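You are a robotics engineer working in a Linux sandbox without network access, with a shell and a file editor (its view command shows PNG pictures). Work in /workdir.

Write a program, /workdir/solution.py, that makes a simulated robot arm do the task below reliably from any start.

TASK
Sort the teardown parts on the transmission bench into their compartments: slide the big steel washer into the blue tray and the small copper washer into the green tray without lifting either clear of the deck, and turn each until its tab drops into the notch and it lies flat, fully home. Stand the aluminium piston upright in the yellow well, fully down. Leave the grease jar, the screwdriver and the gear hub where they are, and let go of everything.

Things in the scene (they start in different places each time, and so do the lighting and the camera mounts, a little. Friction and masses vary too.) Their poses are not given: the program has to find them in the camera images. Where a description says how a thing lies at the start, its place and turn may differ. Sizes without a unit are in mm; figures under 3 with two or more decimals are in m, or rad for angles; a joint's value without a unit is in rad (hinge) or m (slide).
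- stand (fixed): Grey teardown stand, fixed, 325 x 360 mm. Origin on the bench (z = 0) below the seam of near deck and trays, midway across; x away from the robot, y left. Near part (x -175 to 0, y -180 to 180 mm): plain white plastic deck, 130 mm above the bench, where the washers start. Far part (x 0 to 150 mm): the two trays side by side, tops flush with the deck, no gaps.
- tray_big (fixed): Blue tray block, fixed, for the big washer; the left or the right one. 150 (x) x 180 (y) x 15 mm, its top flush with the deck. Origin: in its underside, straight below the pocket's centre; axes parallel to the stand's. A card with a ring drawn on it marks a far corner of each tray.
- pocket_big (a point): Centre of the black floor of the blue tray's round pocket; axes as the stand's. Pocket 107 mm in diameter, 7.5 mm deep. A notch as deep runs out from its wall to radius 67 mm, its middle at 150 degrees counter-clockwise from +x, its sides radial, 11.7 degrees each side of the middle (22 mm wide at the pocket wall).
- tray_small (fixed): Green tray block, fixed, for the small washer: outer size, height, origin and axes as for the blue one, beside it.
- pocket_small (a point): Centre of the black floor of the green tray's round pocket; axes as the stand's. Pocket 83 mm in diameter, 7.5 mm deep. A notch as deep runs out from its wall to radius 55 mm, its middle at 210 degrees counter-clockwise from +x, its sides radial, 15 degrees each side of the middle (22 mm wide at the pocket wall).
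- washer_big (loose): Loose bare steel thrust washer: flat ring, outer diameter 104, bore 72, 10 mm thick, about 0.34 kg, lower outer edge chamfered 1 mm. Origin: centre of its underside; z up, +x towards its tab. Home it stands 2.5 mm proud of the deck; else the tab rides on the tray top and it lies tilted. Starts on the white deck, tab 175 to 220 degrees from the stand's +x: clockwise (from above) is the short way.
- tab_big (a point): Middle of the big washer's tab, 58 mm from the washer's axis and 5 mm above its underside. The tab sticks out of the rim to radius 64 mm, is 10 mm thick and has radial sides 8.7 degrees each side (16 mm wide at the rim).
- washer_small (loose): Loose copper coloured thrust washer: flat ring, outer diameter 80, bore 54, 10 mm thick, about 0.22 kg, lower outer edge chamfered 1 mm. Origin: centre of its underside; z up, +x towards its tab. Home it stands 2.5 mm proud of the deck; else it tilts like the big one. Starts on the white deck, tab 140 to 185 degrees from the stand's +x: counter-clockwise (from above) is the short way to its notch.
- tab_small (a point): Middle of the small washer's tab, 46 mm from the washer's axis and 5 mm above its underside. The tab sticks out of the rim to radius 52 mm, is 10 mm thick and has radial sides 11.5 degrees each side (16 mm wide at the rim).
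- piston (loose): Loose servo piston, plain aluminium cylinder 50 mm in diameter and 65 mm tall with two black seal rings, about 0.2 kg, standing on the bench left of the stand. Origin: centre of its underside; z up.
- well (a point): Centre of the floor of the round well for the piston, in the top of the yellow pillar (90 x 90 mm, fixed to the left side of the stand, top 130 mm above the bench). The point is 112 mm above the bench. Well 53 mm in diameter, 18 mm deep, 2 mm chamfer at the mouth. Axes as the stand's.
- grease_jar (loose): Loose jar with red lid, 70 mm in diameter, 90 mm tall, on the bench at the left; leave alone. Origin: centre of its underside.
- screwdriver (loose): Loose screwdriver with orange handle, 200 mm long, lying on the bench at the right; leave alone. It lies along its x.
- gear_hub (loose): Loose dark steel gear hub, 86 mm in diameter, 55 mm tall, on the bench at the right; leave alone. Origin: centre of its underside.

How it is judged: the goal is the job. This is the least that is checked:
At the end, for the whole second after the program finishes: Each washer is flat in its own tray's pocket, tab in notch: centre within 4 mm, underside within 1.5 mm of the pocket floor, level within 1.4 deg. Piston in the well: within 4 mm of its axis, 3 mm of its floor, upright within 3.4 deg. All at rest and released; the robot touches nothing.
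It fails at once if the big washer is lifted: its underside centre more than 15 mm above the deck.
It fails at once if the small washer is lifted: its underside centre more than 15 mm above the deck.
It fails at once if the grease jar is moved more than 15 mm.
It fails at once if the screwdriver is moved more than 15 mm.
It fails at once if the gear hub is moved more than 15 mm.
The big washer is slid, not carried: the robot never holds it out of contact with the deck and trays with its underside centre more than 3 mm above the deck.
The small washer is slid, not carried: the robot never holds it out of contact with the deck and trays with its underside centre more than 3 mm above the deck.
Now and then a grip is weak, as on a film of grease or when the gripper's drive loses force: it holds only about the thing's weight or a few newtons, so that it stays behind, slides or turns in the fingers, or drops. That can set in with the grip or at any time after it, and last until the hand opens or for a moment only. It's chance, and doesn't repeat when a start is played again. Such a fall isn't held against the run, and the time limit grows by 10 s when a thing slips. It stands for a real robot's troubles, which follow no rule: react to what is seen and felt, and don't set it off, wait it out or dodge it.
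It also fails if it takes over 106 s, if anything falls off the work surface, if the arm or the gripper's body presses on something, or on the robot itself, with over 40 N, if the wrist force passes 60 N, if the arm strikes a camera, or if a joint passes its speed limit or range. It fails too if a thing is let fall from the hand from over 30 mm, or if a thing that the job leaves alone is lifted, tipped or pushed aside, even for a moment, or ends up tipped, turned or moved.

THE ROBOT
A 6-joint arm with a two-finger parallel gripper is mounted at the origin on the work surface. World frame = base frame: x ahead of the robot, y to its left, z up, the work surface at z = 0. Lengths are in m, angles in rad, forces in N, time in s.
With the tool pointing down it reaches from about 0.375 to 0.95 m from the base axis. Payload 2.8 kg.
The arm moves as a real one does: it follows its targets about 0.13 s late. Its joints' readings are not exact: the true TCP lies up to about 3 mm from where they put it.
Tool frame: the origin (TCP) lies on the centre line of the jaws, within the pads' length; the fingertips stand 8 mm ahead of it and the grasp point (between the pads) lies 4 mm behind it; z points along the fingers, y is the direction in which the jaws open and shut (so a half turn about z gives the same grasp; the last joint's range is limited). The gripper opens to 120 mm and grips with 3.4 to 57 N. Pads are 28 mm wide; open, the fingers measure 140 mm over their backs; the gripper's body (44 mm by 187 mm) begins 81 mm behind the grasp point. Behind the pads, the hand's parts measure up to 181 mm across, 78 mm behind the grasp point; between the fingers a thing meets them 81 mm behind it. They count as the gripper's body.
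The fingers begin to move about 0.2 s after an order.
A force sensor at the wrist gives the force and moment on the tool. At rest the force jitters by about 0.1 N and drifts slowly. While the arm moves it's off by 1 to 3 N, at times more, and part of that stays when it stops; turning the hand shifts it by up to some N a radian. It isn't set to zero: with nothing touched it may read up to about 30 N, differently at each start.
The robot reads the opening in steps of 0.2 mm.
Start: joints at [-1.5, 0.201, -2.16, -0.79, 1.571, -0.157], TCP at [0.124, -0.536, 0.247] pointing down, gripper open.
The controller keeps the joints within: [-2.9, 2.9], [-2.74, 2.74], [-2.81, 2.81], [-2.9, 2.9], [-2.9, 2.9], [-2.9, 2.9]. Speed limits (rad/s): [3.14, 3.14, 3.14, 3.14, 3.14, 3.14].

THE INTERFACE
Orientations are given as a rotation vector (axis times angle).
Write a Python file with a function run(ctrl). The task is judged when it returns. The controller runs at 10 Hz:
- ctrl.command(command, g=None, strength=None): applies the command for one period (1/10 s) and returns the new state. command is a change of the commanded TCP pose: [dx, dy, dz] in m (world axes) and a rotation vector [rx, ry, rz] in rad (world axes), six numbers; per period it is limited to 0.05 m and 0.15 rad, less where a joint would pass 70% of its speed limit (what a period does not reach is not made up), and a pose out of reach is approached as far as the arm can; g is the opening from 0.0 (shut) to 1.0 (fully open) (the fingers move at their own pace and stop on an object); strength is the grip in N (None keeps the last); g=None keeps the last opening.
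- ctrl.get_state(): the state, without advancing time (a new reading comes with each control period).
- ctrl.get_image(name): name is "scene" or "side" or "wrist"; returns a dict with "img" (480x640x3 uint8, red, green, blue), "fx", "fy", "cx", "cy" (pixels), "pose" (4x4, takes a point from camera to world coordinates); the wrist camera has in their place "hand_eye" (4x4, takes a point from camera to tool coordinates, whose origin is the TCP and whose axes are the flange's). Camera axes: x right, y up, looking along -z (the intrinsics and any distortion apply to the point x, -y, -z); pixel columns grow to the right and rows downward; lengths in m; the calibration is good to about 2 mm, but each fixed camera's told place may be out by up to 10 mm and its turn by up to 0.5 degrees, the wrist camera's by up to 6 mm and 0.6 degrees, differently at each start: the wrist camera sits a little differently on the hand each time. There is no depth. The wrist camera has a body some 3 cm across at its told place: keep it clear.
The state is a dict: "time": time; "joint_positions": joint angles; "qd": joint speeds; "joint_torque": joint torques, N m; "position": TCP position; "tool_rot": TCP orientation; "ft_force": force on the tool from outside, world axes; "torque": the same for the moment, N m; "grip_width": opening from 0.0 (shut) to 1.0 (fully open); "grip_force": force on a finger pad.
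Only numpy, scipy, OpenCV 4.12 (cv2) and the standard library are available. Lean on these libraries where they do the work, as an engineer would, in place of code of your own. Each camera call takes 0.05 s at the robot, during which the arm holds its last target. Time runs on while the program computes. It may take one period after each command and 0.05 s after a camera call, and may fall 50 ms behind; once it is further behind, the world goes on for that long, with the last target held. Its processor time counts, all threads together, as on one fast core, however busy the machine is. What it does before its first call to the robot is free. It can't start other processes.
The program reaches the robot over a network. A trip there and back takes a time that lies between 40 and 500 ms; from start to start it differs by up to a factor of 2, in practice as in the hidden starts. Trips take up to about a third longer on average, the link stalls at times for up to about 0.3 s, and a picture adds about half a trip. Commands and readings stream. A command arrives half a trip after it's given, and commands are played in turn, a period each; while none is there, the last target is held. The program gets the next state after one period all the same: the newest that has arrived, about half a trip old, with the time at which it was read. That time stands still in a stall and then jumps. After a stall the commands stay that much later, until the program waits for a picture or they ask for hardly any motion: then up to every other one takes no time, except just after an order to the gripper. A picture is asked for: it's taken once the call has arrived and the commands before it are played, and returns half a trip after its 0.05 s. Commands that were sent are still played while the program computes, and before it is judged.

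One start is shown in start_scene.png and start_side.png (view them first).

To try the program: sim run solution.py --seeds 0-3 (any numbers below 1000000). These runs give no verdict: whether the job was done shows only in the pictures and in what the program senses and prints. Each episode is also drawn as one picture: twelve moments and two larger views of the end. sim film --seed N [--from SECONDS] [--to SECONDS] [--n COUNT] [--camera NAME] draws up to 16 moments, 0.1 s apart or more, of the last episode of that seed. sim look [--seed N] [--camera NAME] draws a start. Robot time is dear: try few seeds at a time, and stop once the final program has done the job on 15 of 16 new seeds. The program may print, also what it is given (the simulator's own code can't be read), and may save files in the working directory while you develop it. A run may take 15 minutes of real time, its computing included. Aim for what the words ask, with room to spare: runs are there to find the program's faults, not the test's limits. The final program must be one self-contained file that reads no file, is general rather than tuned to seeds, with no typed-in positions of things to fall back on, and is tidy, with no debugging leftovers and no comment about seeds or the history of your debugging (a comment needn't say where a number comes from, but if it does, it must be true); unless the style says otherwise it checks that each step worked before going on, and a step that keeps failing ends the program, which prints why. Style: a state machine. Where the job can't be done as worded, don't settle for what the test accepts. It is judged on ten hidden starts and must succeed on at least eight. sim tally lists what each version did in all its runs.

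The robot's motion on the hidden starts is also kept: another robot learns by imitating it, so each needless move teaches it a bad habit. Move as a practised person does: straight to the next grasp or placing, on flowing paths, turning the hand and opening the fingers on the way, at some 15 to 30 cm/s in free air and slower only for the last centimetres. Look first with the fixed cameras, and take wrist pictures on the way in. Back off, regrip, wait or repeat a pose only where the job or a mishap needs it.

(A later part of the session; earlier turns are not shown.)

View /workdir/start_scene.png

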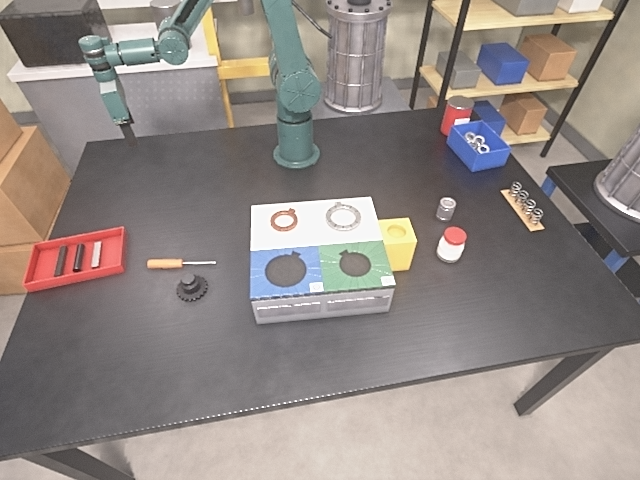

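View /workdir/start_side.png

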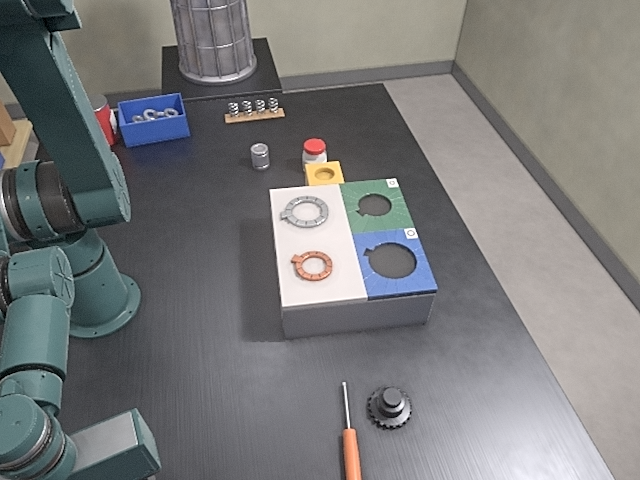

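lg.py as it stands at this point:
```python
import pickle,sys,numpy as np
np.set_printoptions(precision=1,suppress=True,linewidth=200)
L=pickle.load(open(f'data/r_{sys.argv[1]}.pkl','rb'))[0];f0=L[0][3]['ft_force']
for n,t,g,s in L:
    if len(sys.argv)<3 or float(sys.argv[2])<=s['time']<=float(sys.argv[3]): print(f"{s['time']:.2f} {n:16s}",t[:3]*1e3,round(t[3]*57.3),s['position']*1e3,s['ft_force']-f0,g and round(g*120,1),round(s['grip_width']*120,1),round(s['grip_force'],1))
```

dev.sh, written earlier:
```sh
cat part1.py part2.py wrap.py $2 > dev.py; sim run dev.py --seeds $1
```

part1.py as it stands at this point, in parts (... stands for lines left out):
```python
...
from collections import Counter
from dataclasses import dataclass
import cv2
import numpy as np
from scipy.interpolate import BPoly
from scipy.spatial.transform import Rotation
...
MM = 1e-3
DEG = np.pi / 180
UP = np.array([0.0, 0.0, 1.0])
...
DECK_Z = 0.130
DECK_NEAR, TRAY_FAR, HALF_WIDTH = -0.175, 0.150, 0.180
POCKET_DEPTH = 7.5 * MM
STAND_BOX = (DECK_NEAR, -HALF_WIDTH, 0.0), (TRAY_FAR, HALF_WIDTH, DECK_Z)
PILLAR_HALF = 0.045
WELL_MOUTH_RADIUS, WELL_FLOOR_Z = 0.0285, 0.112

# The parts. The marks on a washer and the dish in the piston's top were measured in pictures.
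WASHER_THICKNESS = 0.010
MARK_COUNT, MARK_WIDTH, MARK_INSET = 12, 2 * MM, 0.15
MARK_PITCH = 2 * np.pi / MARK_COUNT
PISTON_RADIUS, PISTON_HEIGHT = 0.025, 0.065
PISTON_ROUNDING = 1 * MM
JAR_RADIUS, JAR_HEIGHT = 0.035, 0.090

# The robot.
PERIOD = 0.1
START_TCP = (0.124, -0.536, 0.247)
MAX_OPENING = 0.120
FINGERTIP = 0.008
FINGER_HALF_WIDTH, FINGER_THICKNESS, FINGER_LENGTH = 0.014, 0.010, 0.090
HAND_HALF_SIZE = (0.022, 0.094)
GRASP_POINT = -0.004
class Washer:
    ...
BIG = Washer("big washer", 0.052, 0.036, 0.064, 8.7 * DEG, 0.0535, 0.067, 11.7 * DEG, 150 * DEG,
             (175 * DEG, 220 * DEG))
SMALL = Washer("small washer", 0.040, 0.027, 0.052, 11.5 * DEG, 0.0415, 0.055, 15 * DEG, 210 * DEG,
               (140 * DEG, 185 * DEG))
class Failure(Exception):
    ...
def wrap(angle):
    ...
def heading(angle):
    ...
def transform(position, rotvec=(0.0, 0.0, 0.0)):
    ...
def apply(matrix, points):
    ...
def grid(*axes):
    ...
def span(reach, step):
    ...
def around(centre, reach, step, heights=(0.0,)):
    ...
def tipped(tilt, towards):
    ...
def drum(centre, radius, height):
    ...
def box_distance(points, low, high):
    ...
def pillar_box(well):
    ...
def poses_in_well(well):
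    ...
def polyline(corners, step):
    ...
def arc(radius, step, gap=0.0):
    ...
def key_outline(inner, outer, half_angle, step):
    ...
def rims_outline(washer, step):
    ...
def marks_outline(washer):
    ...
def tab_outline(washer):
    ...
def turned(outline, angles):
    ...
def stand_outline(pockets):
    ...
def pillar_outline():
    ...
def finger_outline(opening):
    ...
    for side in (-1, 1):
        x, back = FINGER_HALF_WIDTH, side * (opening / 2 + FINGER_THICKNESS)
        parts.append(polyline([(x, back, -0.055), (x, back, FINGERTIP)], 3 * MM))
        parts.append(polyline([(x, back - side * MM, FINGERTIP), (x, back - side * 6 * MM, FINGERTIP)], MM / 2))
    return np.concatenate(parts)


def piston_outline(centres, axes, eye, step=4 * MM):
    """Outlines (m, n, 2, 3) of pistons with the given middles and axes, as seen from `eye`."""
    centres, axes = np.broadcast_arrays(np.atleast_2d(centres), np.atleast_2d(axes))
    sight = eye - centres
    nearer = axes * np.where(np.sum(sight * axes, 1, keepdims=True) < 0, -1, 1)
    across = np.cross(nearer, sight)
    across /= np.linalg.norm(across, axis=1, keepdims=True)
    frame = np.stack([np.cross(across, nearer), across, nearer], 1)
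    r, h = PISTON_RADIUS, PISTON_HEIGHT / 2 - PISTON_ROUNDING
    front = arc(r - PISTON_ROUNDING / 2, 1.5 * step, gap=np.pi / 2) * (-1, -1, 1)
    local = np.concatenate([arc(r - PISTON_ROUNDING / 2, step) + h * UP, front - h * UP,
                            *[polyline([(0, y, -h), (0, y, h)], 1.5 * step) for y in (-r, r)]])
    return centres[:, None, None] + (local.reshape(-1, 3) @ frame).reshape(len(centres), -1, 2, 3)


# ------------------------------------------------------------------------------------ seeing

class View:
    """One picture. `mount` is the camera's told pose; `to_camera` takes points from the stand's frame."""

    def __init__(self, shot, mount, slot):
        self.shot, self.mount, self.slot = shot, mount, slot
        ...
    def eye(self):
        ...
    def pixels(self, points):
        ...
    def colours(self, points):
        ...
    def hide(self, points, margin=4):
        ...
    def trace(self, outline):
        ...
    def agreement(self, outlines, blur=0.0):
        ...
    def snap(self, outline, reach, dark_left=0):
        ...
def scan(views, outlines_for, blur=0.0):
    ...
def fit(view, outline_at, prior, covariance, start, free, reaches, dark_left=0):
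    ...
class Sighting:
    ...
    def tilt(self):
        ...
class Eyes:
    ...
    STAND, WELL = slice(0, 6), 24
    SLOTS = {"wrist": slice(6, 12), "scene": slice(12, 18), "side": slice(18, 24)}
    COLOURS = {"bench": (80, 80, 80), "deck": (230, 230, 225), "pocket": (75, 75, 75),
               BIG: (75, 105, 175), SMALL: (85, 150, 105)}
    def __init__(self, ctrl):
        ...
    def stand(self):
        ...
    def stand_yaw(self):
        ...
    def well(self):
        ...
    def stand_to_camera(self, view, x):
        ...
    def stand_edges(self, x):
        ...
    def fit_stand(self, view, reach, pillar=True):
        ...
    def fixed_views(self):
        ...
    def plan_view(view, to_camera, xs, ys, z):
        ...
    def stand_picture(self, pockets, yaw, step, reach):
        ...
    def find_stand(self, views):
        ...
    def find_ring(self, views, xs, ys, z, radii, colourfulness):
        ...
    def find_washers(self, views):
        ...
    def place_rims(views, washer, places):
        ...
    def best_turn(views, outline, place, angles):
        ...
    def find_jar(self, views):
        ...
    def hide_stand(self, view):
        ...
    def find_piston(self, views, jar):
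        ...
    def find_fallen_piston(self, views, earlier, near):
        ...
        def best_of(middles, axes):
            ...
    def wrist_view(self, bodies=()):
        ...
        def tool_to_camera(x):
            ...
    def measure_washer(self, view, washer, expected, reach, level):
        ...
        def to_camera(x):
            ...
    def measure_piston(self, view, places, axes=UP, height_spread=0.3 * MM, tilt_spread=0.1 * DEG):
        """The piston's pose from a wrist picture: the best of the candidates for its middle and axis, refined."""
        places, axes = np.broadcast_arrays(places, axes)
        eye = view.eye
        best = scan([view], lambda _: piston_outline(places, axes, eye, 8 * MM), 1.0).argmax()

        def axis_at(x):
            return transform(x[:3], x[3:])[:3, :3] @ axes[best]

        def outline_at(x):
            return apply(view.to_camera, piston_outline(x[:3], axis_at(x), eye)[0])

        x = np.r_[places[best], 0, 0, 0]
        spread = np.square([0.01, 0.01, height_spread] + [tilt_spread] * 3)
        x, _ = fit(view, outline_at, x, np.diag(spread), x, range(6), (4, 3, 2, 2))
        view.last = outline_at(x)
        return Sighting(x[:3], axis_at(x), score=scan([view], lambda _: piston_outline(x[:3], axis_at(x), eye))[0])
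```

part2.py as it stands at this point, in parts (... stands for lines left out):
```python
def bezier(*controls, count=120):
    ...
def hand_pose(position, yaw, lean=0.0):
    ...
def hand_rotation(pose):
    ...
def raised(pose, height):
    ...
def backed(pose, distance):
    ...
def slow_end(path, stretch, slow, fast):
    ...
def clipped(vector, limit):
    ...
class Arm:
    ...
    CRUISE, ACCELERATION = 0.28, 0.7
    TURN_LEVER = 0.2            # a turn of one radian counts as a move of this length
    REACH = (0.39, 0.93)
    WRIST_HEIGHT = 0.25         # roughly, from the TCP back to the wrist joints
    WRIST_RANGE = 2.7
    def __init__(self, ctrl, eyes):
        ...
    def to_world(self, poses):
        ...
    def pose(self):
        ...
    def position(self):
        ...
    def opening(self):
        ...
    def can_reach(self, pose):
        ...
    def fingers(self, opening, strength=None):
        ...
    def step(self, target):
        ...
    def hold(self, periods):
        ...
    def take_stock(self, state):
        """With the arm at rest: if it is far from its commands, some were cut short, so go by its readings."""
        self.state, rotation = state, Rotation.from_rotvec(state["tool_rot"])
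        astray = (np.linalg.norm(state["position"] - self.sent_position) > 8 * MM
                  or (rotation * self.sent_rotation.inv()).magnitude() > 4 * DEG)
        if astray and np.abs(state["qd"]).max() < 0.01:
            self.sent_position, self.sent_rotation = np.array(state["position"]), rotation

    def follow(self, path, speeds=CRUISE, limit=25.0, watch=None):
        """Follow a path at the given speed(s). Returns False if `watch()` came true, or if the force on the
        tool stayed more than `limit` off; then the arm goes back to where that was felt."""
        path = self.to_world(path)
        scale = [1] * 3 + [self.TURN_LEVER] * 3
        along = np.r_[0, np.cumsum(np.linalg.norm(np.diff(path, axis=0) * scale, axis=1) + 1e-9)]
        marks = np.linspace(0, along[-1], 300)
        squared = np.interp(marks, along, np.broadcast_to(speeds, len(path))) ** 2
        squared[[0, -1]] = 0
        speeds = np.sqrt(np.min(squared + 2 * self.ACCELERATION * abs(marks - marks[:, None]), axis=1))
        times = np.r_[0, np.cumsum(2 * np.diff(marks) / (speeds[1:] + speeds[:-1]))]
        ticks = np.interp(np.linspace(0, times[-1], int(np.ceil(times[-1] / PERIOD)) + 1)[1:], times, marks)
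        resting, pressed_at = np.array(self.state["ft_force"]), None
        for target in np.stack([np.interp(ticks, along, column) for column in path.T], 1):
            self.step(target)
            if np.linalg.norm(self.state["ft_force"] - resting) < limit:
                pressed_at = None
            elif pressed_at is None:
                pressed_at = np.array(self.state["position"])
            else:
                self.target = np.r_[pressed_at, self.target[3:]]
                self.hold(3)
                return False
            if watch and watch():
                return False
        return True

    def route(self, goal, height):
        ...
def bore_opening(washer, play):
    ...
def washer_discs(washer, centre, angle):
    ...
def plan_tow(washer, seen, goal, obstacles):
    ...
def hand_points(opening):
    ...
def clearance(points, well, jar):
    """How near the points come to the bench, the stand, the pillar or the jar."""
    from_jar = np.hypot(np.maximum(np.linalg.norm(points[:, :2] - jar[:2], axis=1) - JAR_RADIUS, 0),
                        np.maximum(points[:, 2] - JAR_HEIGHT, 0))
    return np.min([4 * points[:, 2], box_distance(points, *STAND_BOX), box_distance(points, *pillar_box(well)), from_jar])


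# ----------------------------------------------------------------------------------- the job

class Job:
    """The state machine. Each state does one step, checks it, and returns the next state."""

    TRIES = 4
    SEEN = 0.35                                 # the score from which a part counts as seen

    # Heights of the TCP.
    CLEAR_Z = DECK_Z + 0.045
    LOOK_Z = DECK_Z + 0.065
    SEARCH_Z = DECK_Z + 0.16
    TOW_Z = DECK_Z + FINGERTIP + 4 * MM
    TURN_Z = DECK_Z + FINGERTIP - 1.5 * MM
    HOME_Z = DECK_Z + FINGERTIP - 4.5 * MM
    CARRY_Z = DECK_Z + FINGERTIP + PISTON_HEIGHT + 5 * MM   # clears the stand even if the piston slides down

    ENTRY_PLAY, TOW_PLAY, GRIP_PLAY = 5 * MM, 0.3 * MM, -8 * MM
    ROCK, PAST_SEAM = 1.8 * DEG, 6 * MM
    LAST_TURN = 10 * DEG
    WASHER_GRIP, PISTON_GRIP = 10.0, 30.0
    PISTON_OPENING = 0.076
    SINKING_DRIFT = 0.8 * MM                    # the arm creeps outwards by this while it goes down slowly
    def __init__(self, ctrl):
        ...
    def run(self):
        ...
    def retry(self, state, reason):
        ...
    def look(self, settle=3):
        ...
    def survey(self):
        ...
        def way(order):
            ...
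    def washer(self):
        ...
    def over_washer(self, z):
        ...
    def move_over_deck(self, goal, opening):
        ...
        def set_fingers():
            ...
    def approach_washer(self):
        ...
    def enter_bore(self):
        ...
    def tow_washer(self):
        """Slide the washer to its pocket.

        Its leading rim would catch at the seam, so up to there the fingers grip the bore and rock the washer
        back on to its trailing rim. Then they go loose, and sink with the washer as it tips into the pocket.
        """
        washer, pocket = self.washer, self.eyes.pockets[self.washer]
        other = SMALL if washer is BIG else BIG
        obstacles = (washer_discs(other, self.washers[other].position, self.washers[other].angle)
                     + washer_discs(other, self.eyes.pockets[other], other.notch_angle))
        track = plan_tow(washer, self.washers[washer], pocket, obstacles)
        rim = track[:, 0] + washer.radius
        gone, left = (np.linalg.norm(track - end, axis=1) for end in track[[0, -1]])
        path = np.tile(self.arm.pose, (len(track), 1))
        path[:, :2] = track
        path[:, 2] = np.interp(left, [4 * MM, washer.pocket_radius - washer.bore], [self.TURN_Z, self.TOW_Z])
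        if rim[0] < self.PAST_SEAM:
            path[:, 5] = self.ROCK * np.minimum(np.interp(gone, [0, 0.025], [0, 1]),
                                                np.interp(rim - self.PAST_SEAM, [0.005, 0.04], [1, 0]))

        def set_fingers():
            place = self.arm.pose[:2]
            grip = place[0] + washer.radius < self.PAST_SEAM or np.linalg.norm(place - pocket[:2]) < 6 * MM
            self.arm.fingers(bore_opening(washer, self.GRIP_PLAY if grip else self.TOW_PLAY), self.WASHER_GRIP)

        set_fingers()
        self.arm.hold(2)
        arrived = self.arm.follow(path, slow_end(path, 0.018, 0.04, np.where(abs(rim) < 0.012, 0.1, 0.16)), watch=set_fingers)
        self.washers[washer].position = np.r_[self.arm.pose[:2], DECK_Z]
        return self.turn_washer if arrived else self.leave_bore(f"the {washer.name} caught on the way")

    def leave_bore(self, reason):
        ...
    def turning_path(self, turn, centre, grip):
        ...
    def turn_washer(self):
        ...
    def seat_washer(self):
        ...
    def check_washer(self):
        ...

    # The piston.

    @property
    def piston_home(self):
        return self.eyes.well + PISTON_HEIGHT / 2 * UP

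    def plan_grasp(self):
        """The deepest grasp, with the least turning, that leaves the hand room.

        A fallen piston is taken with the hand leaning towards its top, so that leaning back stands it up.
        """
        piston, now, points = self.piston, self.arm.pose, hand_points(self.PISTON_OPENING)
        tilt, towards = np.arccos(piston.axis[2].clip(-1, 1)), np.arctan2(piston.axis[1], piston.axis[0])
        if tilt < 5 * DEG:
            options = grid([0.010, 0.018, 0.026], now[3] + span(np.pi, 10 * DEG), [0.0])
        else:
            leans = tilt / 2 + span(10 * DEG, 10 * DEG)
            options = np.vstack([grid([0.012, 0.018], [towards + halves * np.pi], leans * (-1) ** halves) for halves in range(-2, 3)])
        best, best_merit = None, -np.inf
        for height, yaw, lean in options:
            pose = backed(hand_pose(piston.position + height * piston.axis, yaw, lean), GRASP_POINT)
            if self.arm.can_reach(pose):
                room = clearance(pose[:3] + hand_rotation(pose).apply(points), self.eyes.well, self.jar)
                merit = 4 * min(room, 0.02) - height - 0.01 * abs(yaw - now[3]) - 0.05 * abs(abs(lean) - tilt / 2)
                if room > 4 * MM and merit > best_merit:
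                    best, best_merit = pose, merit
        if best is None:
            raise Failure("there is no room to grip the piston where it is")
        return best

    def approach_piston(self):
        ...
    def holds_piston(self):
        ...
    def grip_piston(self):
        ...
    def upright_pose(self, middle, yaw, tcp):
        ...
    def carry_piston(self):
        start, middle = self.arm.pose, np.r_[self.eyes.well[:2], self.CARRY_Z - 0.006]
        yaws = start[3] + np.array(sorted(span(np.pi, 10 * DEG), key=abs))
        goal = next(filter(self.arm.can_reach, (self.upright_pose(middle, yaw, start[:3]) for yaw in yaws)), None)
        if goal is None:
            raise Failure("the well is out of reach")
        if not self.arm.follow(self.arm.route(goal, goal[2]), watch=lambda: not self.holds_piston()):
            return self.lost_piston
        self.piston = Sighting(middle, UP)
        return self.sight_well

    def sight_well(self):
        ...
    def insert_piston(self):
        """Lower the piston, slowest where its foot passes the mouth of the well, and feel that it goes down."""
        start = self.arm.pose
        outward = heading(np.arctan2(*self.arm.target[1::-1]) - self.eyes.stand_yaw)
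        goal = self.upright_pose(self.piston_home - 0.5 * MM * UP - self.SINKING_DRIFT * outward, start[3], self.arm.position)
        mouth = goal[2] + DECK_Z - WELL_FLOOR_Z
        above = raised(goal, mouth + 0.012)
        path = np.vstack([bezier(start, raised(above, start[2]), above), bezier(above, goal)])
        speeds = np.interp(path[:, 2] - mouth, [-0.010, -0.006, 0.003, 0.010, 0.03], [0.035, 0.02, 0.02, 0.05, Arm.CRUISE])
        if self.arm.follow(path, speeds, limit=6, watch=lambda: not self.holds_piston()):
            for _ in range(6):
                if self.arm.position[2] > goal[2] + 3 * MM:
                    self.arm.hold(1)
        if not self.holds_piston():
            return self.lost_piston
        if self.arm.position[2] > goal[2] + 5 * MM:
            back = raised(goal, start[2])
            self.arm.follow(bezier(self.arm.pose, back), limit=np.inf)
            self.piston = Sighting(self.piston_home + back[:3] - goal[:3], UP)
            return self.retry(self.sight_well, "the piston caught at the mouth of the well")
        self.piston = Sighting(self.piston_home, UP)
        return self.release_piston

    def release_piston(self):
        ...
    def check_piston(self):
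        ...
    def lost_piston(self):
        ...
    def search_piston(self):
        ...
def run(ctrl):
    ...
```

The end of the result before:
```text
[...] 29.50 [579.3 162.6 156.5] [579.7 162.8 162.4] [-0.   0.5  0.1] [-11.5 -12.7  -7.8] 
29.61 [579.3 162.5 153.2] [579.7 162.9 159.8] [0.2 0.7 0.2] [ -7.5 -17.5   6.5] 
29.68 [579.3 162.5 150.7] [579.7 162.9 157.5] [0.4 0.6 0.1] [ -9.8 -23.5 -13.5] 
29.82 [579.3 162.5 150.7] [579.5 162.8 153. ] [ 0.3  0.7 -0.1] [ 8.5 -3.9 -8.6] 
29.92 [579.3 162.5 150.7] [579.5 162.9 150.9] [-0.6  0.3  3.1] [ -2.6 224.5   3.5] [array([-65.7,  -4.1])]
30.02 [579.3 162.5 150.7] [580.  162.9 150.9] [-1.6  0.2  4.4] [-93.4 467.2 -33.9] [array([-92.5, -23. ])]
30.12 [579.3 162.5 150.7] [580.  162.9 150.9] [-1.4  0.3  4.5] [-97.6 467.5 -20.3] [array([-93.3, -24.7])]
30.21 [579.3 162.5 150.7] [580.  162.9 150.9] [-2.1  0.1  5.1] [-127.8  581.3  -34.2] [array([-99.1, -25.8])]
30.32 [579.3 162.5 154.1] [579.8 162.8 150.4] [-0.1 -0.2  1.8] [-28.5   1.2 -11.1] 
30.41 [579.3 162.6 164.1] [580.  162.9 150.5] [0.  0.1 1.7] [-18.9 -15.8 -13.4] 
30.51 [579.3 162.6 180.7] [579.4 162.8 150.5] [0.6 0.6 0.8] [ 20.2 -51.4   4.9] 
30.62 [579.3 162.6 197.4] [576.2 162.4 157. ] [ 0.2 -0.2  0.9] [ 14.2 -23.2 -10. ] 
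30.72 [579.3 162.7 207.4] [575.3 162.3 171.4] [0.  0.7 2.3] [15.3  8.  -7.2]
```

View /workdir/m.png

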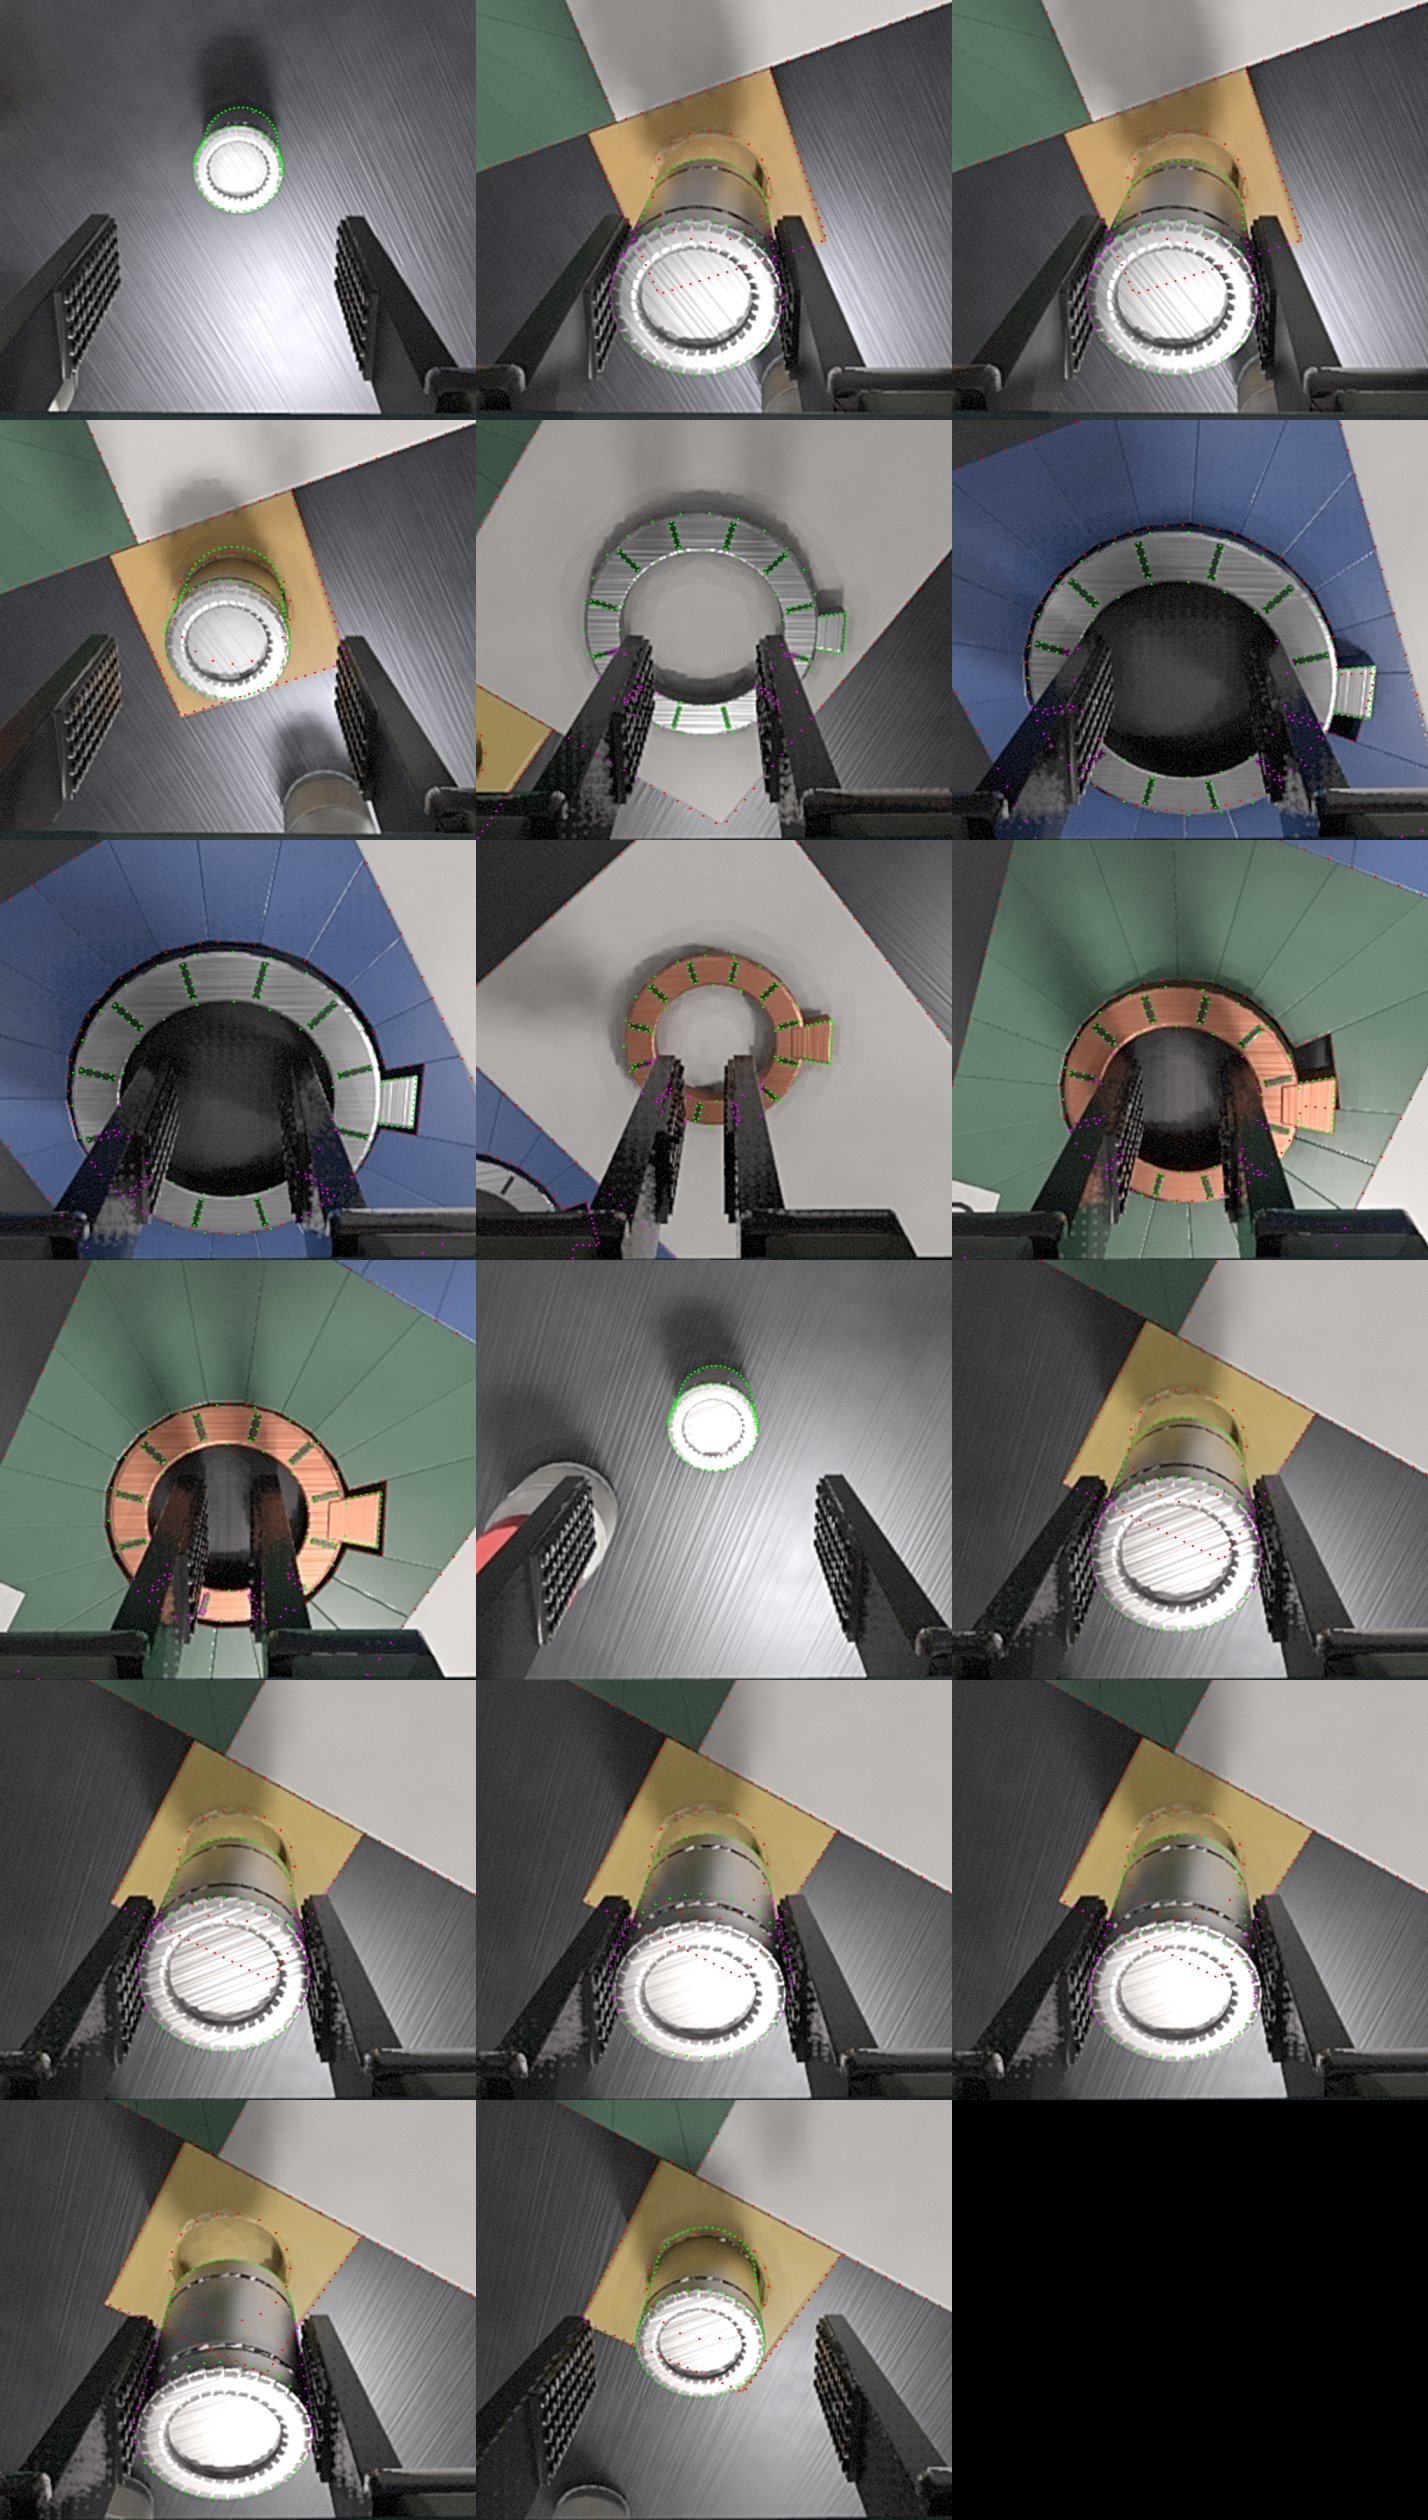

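```bash
cd /workdir; python3 - <<'E'
s=open('part1.py').read()
a=s.index('def piston_outline');b=s.index('# ------------------------------------------------------------------------------------ seeing')
s=s[:a]+'''def seals_outline(step):
    """The edges of the piston's seals that face +x, each with the dark on its left."""
    front = arc(PISTON_RADIUS, 1.5 * step, gap=125 * DEG) * (-1, -1, 1)
    return np.concatenate([edge + (z + side * SEAL_WIDTH / 2) * UP for z in (-SEAL_OFFSET, SEAL_OFFSET)
                           for side, edge in ((-1, front), (1, front[:, ::-1]))])


def piston_outline(centres, axes, eye, step=4 * MM):
    """Outlines (m, n, 2, 3) of pistons with the given middles and axes, as seen from `eye`; the seals come first."""
    centres, axes = np.broadcast_arrays(np.atleast_2d(centres), np.atleast_2d(axes))
    sight = eye - centres
    nearer = axes * np.where(np.sum(sight * axes, 1, keepdims=True) < 0, -1, 1)
    across = np.cross(nearer, sight)
    across /= np.linalg.norm(across, axis=1, keepdims=True)
    frame = np.stack([np.cross(across, nearer), across, nearer], 1)
    rim, h = PISTON_RADIUS - PISTON_ROUNDING / 2, PISTON_HEIGHT / 2 - PISTON_ROUNDING
    local = np.concatenate([seals_outline(step), arc(rim, step) + h * UP,
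                            arc(rim, 1.5 * step, gap=np.pi / 2) * (-1, -1, 1) - h * UP,
                            *[polyline([(0, y, -h), (0, y, h)], 1.5 * step) for y in (-PISTON_RADIUS, PISTON_RADIUS)]])
    return centres[:, None, None] + (local.reshape(-1, 3) @ frame).reshape(len(centres), -1, 2, 3)


'''+s[b:]
s=s.replace("PISTON_ROUNDING = 1 * MM","PISTON_ROUNDING, SEAL_OFFSET, SEAL_WIDTH = 1 * MM, 0.022, 3 * MM")
s=s.replace("x, range(6), (4, 3, 2, 2))","x, range(6), (4, 3, 2, 2), len(seals_outline(4 * MM)))")
open('part1.py','w').write(s)

s=open('part2.py').read()
a=s.index('    def follow');b=s.index('    def route')
s=s[:a]+'''    def timed(self, path, speeds):
        """The path's pose for each period, at the given speed(s) and with gentle changes of speed."""
        scale = [1] * 3 + [self.TURN_LEVER] * 3
        along = np.r_[0, np.cumsum(np.linalg.norm(np.diff(path, axis=0) * scale, axis=1) + 1e-9)]
        marks = np.linspace(0, along[-1], 300)
        squared = np.interp(marks, along, np.broadcast_to(speeds, len(path))) ** 2
        squared[[0, -1]] = 0
        speeds = np.sqrt(np.min(squared + 2 * self.ACCELERATION * abs(marks - marks[:, None]), axis=1))
        times = np.r_[0, np.cumsum(2 * np.diff(marks) / (speeds[1:] + speeds[:-1]))]
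        ticks = np.interp(np.linspace(0, times[-1], int(np.ceil(times[-1] / PERIOD)) + 1)[1:], times, marks)
        return np.stack([np.interp(ticks, along, column) for column in path.T], 1)

    def follow(self, path, speeds=CRUISE, limit=25.0, readings=2, watch=None, arrive=0.0):
        """Follow a path and, if `arrive` is given, wait briefly for the readings to come that near its end.

        Returns False if `watch()` came true, or if the force on the tool changed by more than `limit` for
        so many `readings` in a row; then the arm goes back to where it first felt that.
        """
        targets = self.timed(self.to_world(path), speeds)
        resting, pressed = np.array(self.state["ft_force"]), []
        for i, target in enumerate([*targets, *[targets[-1]] * (8 if arrive else 0)]):
            if i >= len(targets) and np.linalg.norm(self.state["position"] - target[:3]) < arrive:
                break
            self.step(target)
            force = np.linalg.norm(self.state["ft_force"] - resting)
            pressed = pressed + [np.array(self.state["position"])] if force > limit else []
            if len(pressed) >= readings:
                self.target = np.r_[pressed[0], self.target[3:]]
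                self.hold(3)
                return False
            if watch and watch():
                return False
        return True

'''+s[b:]
s=s.replace('''        if self.arm.follow(path, speeds, limit=6, watch=lambda: not self.holds_piston()):
            for _ in range(6):
                if self.arm.position[2] > goal[2] + 3 * MM:
                    self.arm.hold(1)
''','''        self.arm.follow(path, speeds, limit=4, readings=1, watch=lambda: not self.holds_piston(), arrive=4 * MM)
''').replace("self.arm.position[2] > goal[2] + 5 * MM","self.arm.position[2] > goal[2] + 6 * MM")
s=s.replace('''        path[:, 2] = np.interp(left, [4 * MM, washer.pocket_radius - washer.bore], [self.TURN_Z, self.TOW_Z])
        if rim[0] < self.PAST_SEAM:
            path[:, 5] = self.ROCK * np.minimum(np.interp(gone, [0, 0.025], [0, 1]),
                                                np.interp(rim - self.PAST_SEAM, [0.005, 0.04], [1, 0]))
''','''        rocked = np.interp(gone, [0, 0.025], [0, 1]) * (rim[0] < self.PAST_SEAM)
        sunk = np.interp(left, [4 * MM, washer.pocket_radius - washer.bore], [1, 0])
        path[:, 2] = (self.TOW_Z + rocked * self.ROCK_RISE) * (1 - sunk) + self.TURN_Z * sunk
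        path[:, 5] = self.ROCK * rocked * np.interp(rim - self.PAST_SEAM, [0.005, 0.06], [1, 0])
''')
s=s.replace("ROCK, PAST_SEAM = 1.8 * DEG, 6 * MM","ROCK, ROCK_RISE, PAST_SEAM = 2.5 * DEG, 1.6 * MM, 8 * MM").replace("FINGERTIP + 4 * MM","FINGERTIP + 3.5 * MM")
s=s.replace('''        start, middle = self.arm.pose, np.r_[self.eyes.well[:2], self.CARRY_Z - 0.006]
''','''        """Carry the piston to just short of the well, so that no joint has to reverse for the last correction."""
        start = self.arm.pose
        middle = np.r_[self.eyes.well[:2], self.CARRY_Z - 0.006]
        sideways = np.cross(UP, self.outward(middle))
        middle += 5 * MM * np.sign((start[:3] - middle) @ sideways) * sideways
''')
s=s.replace('''        outward = heading(np.arctan2(*self.arm.target[1::-1]) - self.eyes.stand_yaw)
''','').replace("self.SINKING_DRIFT * outward,","self.SINKING_DRIFT * self.outward(start[:3]),")
s=s.replace('''    def plan_grasp''','''    def outward(self, point):
        """The direction away from the robot's base at a point."""
        x, y, _ = apply(self.eyes.stand, point)
        return heading(np.arctan2(y, x) - self.eyes.stand_yaw)

    def plan_grasp''')
open('part2.py','w').write(s)
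E
cat > topple.py <<'E'

_survey=Job.survey;_carry=Job.carry_piston
def survey(self):
    _survey(self);self.done=False;return self.approach_piston
def carry_piston(self):
    if self.done: return _carry(self)
    self.done=True
    # development only: lay the piston down, to try the recovery
    s=self.arm.pose;g=s.copy();g[2]+=.004;g[4]=-.8*(1 if int(self.jar[0]*1e3)%2 else -1);g[:3]+=.0*heading(s[3])
    self.arm.follow(bezier(s,raised(s,s[2]+.02),g),limit=np.inf);self.arm.hold(2)
    self.arm.fingers(.08);self.arm.hold(6);self.arm.follow(bezier(g,raised(s,.12)),limit=np.inf);self.setbacks['x']+=1
    return self.search_piston
Job.survey=survey;Job.carry_piston=carry_piston
_ff=Eyes.find_fallen_piston
def ff(self,*a):
    o=_ff(self,*a);print('fallen',o.position*1e3,o.axis*100,round(o.score,2));return o
Eyes.find_fallen_piston=ff
E
bash dev.sh 1,3 | cut -c1-200;python3 lg.py 74810 4.6 6.8; bash dev.sh 8,11 topple.py| cut -c1-200
```

```text
seed 1: ran (48.63 s, 2.96 s of it while the program computed)
  peaks (forces smoothed over 0.04 s; joint_speed as a share of its limit): {'wrist_N': 34.49, 'joint_speed': 0.4}
  printed:
      3.7 approach_washer big washer rel [-171.9   -4.9    7.5] ang 181.2 tilt 0.0 sc 0.81 tcp-obj [ 0.1 -4.8 64.4] open 35.3 S [559.6  59.2   0.1] [12.  72.2]
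      7.8 turn_washer big washer rel [0.7 0.3 2.3] ang 160.4 tilt 4.8 sc 0.88 tcp-obj [ 0.1 -0.7 10.8] open 48.0 S [558.8  59.9   0.2] [-13.7  60.5]
      9.2 check_washer big washer rel [ 1.3 -0.2 -1.3] ang 151.0 tilt 0.2 sc 0.90 tcp-obj [-2.3 -0.4 11. ] open 35.5 S [559.   59.4   0.1] [-10.5  97. ]
      11.2 approach_washer small washer rel [-163.9   -3.3    7.5] ang 173.5 tilt 0.0 sc 0.67 tcp-obj [ 4.8 -9.4 64.7] open 13.9 S [558.6  59.9  -0. ] [-15.7  14.8]
      15.4 turn_washer small washer rel [-0.4  0.6  2.1] ang 197.1 tilt 6.0 sc 0.79 tcp-obj [ 0.6 -0.6 11.1] open 27.0 S [558.8  60.    0.1] [-12.5  48.5]
      16.8 check_washer small washer rel [ 0.5  0.2 -1.5] ang 208.5 tilt 0.7 sc 0.74 tcp-obj [-0.3 -0.3 11.3] open 14.1 S [558.1  60.4  -0.2] [-18.3  53. ]
      18.9 approach_piston  rel [  54.   129.3 -112. ] ang 0.0 tilt 0.0 sc 0.56 tcp-obj [ -1.6  -6.3 142.4] open 76.0 S [558.   61.   -0.1] 
      22.6 sight_well  rel [-0.1  3.6 34. ] ang 0.0 tilt 0.0 sc 0.45 tcp-obj [-1.9  2.9 29.2] open 49.6 S [557.9  59.5  -0.2] 
      22.6 sight_well  rel [-5.8 14.3 52.8] ang 0.0 tilt 34.6 sc 0.63 tcp-obj [ 3.8 -7.8 10.4] open 49.6 S [557.9  59.5  -0.2] 
      26.4 check_piston  rel [-1.2 -3.3 -2. ] ang 0.0 tilt 0.0 sc 0.20 tcp-obj [-10.5  32.5  69.6] open 76.0 S [558.2  60.2   0.1] 
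    Trying again: the piston does not stand in the well.
      32.5 approach_piston  rel [ 102.8 -151.7   18. ] ang 0.0 tilt 0.0 sc 0.38 tcp-obj [-1.2  4.9 79.4] open 76.0 S [558.6  60.    0.4] 
    Trying again: the fingers got no firm hold of the piston.
      36.4 approach_piston  rel [ 104.2 -152.5   18. ] ang 0.0 tilt 0.0 sc 0.46 tcp-obj [-2.   0.7 78.1] open 76.0 S [559.1  60.2   0.9] 
    Trying again: the fingers got no firm hold of the piston.
      40.5 approach_piston  rel [ 104.6 -152.9   18. ] ang 0.0 tilt 0.0 sc 0.43 tcp-obj [-0.5  0.4 78.4] open 76.0 S [559.1  60.    1. ] 
    Trying again: the fingers got no firm hold of the piston.
      44.4 approach_piston  rel [ 104.7 -153.    18. ] ang 0.0 tilt 0.0 sc 0.45 tcp-obj [-0.4 -0.1 78.4] open 76.0 S [559.2  60.1   1.1] 
    FAIL the fingers got no firm hold of the piston, 4 times
    key 89601 H [ 2.6  1.6 -0.7] [ 0.2 -0.2 -0. ]
seed 3: ran (29.79 s, 1.03 s of it while the program computed)
  peaks (forces smoothed over 0.04 s; joint_speed as a share of its limit): {'wrist_N': 15.34, 'joint_speed': 0.42}
  printed:
      4.0 approach_washer big washer rel [-167.     3.1    7.5] ang 187.9 tilt 0.0 sc 0.83 tcp-obj [ 3.4  1.9 63.9] open 35.3 S [616.7 -62.2   0.7] [-2.1 81.6]
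      8.4 turn_washer big washer rel [0.1 0.1 3.7] ang 158.5 tilt 4.2 sc 0.87 tcp-obj [ 0.8 -0.6  9.7] open 47.8 S [616.5 -61.3   0.8] [-4.5 86.9]
      9.9 check_washer big washer rel [ 0.8  0.3 -1.2] ang 151.3 tilt 0.6 sc 0.88 tcp-obj [-0.9 -1.2 11.1] open 35.5 S [616.9 -61.6   0.9] [-10.5  88.7]
      12.1 approach_washer small washer rel [-168.4    3.6    7.5] ang 140.0 tilt 0.0 sc 0.81 tcp-obj [ 4.9 -2.8 64.2] open 13.9 S [616.  -61.    1.2] [-30.3  57.8]
      16.8 turn_washer small washer rel [-1.1 -0.4  2.3] ang 200.3 tilt 6.7 sc 0.79 tcp-obj [ 1.1  0.8 11.4] open 27.0 S [616.2 -61.1   1.1] [-10.5  45.8]
      18.3 check_washer small washer rel [-0.2 -0.7 -1.7] ang 207.7 tilt 0.2 sc 0.85 tcp-obj [-0.6  1.4 10.8] open 13.9 S [616.4 -60.9   1. ] [-8.2 81.1]
      20.9 approach_piston  rel [-114.8  185.4 -112. ] ang 0.0 tilt 0.0 sc 0.52 tcp-obj [  7.1  -3.6 143.4] open 76.0 S [616.3 -60.8   1. ] 
      25.0 sight_well  rel [-0.6  6.1 57. ] ang 0.0 tilt 0.0 sc 0.64 tcp-obj [ 0.3 -0.2  6.2] open 49.6 S [615.6 -61.4   0.9] 
      25.0 sight_well  rel [-0.6  6.1 57. ] ang 0.0 tilt 0.0 sc 0.64 tcp-obj [ 0.3 -0.2  6.2] open 49.6 S [615.6 -61.4   0.9] 
      28.3 check_piston  rel [ 0.2 -0.1  0.2] ang 0.0 tilt 0.0 sc 0.52 tcp-obj [-1.7 -0.5 63.5] open 76.0 S [615.9 -60.9   1.2] 
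    DONE
    key 74810 H [-1.4 -0.1 -2. ] [ 0.1 -0.2  0.1]
seed 1 drawn, picture: /workdir/pics/film_34_1.png
seed 3 drawn, picture: /workdir/pics/film_34_3.png
2 run
4.65 enter_bore       [ 526.8 -151.   150.9] -81 [ 530.4 -149.   170.9] [ 0.  -0.  -0.2] 35.3 35.3 0.0
4.74 enter_bore       [ 526.8 -151.1  145.3] -81 [ 529.7 -148.7  160. ] [ 0.3 -0.2 -0.7] 35.3 35.3 0.0
4.85 tow_washer       [ 526.7 -151.1  142.3] -81 [ 529.4 -148.5  151.9] [ 0.2  0.6 -0.6] 63.4 35.3 0.0
4.94 tow_washer       [ 526.7 -151.1  142.3] -81 [ 528.6 -149.3  146.6] [-0.1 -0.2 -0.6] 63.4 35.3 0.0
5.05 tow_washer       [ 526.7 -151.1  142.3] -81 [ 527.7 -149.9  142.7] [ 0.5 -0.5 -0.6] 63.4 35.3 0.0
5.15 tow_washer       [ 529.8 -151.   142.5] -81 [ 527.6 -150.5  142.2] [ 0.6 -0.3 -0.2] 63.4 35.6 0.0
5.25 tow_washer       [ 539. -151.  143.] -81 [ 527.5 -151.   142.2] [-3.8  0.8  4.7] 63.4 48.4 10.3
5.35 tow_washer       [ 552.  -150.9  143.9] -81 [ 528.8 -151.4  141.9] [-7.3  2.2 12.7] 63.4 48.4 10.8
5.43 tow_washer       [ 561.9 -150.9  143.9] -81 [ 533.5 -152.5  141.6] [-6.7  1.8 11.1] 63.4 48.4 11.0
5.55 tow_washer       [ 571.6 -150.9  143.9] -81 [ 545.  -154.3  141.2] [-5.  -0.3  7.5] 63.4 48.2 10.7
5.65 tow_washer       [ 581.5 -150.8  143.9] -81 [ 556.  -154.6  141.5] [-2.3 -0.3  1.9] 45.7 48.2 10.5
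5.74 tow_washer       [ 595.6 -150.8  143.9] -81 [ 566.4 -153.7  141.8] [-1.7  0.1 -0. ] 45.7 48.2 10.5
5.85 tow_washer       [ 610.8 -150.7  143.9] -81 [ 579.  -152.3  141.9] [-2.1 -0.3 -1.3] 45.7 48.2 10.5
5.95 tow_washer       [ 626.1 -150.6  143.9] -81 [ 593.  -151.4  142.1] [-1.6 -0.2 -0. ] 45.7 48.2 10.5
6.05 tow_washer       [ 641.4 -150.5  143.9] -81 [ 608.1 -151.4  142.5] [-3.6 -0.6  2.7] 45.7 46.4 1.9
6.15 tow_washer       [ 656.8 -150.5  143.9] -81 [ 623.4 -151.5  142.6] [-3.4 -0.7  2. ] 45.7 45.8 1.8
6.25 tow_washer       [ 670.1 -150.4  143.9] -81 [ 638.9 -151.5  142.7] [-3.7  0.1  3.1] 45.7 45.6 1.9
6.34 tow_washer       [ 677.  -150.4  143.5] -81 [ 652.6 -151.4  142.3] [-3.  -0.2  1.6] 45.7 45.6 1.7
6.44 tow_washer       [ 680.5 -150.4  141.8] -81 [ 665.4 -151.1  141.6] [-1.  -0.2  0.2] 45.7 45.6 1.1
6.54 tow_washer       [ 683.9 -150.4  140.1] -81 [ 673.5 -151.   140.8] [-1.5 -0.4 -0. ] 45.7 45.6 1.1
6.64 tow_washer       [ 687.4 -150.3  138.4] -81 [ 678.4 -150.5  139.9] [-1.3  0.3 -0.1] 45.7 45.6 0.8
6.73 tow_washer       [ 691.  -150.3  137.3] -81 [ 682.1 -150.1  138.8] [-1.   0.4 -0.5] 63.4 45.6 0.8
seed 8: ran (33.47 s, 3.31 s of it while the program computed)
  peaks (forces smoothed over 0.04 s; joint_speed as a share of its limit): {'wrist_N': 14.48, 'joint_speed': 0.5}
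  printed:
      5.1 approach_piston  rel [-178.  238. -112.] ang 0.0 tilt 0.0 sc 0.37 tcp-obj [  9.1  -8.5 142.3] open 76.0 S [601.1 -71.8   0. ] 
    fallen [ -0.6 210.4 152. ] [ 70.8 -29.3  64.3] 0.47
      15.5 approach_piston  rel [ 1.6 -6.1  7.6] ang 0.0 tilt 50.5 sc 0.35 tcp-obj [ 30.6 -18.8  78.7] open 76.0 S [596.4 -61.2   1.1] 
    Trying again: the fingers got no firm hold of the piston.
      19.9 approach_piston  rel [-2.2  0.1  7.5] ang 0.0 tilt 49.4 sc 0.31 tcp-obj [ 5.3 -5.4 79.7] open 76.0 S [596.4 -61.4   1.1] 
    Trying again: the wrist camera did not find the piston.
    fallen [-192.5  441.3   32.5] [  0.   0. 100.] 0.54
      25.0 approach_piston  rel [-166.7  221.5 -112. ] ang 0.0 tilt 0.0 sc 0.69 tcp-obj [  4.7  -5.2 142.6] open 76.0 S [597.2 -61.3   1.4] 
      29.1 sight_well  rel [-1.7  5.9 55.4] ang 0.0 tilt 0.0 sc 0.58 tcp-obj [ 0.7 -0.5  7.7] open 49.6 S [597.2 -61.1   1.3] 
      29.1 sight_well  rel [-1.1  5.7 57. ] ang 0.0 tilt 0.0 sc 0.57 tcp-obj [ 0.1 -0.3  6.1] open 49.6 S [597.2 -61.1   1.3] 
      32.1 check_piston  rel [-0.7  0.2 -2. ] ang 0.0 tilt 0.0 sc 0.56 tcp-obj [-1.  -0.8 65.3] open 76.0 S [597.6 -60.7   1.6] 
    DONE
    key 18720 H [ 0.6  1.1 -1. ] [ 0.1 -0.1  0.4]
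seed 11: ran (58.53 s, 6.74 s of it while the program computed)
  peaks (forces smoothed over 0.04 s; joint_speed as a share of its limit): {'wrist_N': 12.68, 'joint_speed': 0.51}
  printed:
      5.5 approach_piston  rel [-271.9  314.2 -112. ] ang 0.0 tilt 0.0 sc 0.28 tcp-obj [  3.2  -8.4 142.2] open 76.0 S [ 623.8 -105.1    0.3] 
    Trying again: the wrist camera did not find the piston.
    fallen [-305.   548.    32.5] [  0.   0. 100.] 0.49
      11.3 approach_piston  rel [-272.9  322.  -112. ] ang 0.0 tilt 0.0 sc 0.63 tcp-obj [ -0.7   1.6 142.9] open 76.0 S [ 623.8 -105.1    0.3] 
    fallen [-322.9  571.    25. ] [-50.   86.6   0. ] 0.39
      21.2 approach_piston  rel [-289.5  345.6 -120.1] ang 0.0 tilt 83.9 sc 0.74 tcp-obj [ -1.7   0.9 150.9] open 76.0 S [ 623.8 -105.1    0.3] 
      28.4 sight_well  rel [-3.4  7.5 47.6] ang 0.0 tilt 0.0 sc 0.52 tcp-obj [ 0.1  0.2 18.7] open 49.6 S [ 623.8 -105.1    0.3] 
      28.4 sight_well  rel [-7.  15.9 56.4] ang 0.0 tilt 30.4 sc 0.72 tcp-obj [ 3.7 -8.2  9.9] open 49.6 S [ 623.8 -105.1    0.3] 
    Trying again: the piston caught at the mouth of the well.
      31.5 sight_well  rel [-0.6  2.7 33.4] ang 0.0 tilt 0.0 sc 0.43 tcp-obj [ -2.4 -12.8  32.2] open 49.6 S [627.3 -97.5   0.5] 
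      31.5 sight_well  rel [-0.5  1.9 29.1] ang 0.0 tilt 3.6 sc 0.62 tcp-obj [ -2.6 -12.1  36.5] open 49.6 S [627.3 -97.5   0.5] 
      34.5 check_piston  rel [ 0.9  3.5 -1.9] ang 0.0 tilt 0.0 sc 0.43 tcp-obj [  0.5 -28.1  95.3] open 76.0 S [627.1 -95.5   0.1] 
    Trying again: the piston does not stand in the well.
    fallen [-77.8 423.8  32.5] [  0.   0. 100.] 0.32
      40.2 approach_piston  rel [ -45.1  200.3 -112. ] ang 0.0 tilt 0.0 sc 0.44 tcp-obj [  0.1  -2.7 143.6] open 76.0 S [625.5 -93.7  -0.6] 
    Trying again: the fingers got no firm hold of the piston.
      44.8 approach_piston  rel [ -44.9  204.  -112. ] ang 0.0 tilt 0.0 sc 0.44 tcp-obj [ -0.7  -3.6 142.6] open 76.0 S [625.5 -93.6  -0.6] 
    Trying again: the fingers got no firm hold of the piston.
      49.4 approach_piston  rel [ -43.3  206.6 -112. ] ang 0.0 tilt 0.0 sc 0.44 tcp-obj [ -1.9  -2.2 142.7] open 76.0 S [625.5 -93.4  -0.6] 
    Trying again: the fingers got no firm hold of the piston.
      54.1 approach_piston  rel [ -39.7  208.8 -112. ] ang 0.0 tilt 0.0 sc 0.45 tcp-obj [ -3.9  -1.8 142.2] open 76.0 S [625.5 -93.3  -0.6] 
    FAIL the fingers got no firm hold of the piston, 4 times
    key 8140 H [-2.4  2.2  3.3] [0.5 0.1 0.2]
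seed 8 drawn, picture: /workdir/pics/film_36_8.png
seed 11 drawn, picture: /workdir/pics/film_36_11.png
2 run
```

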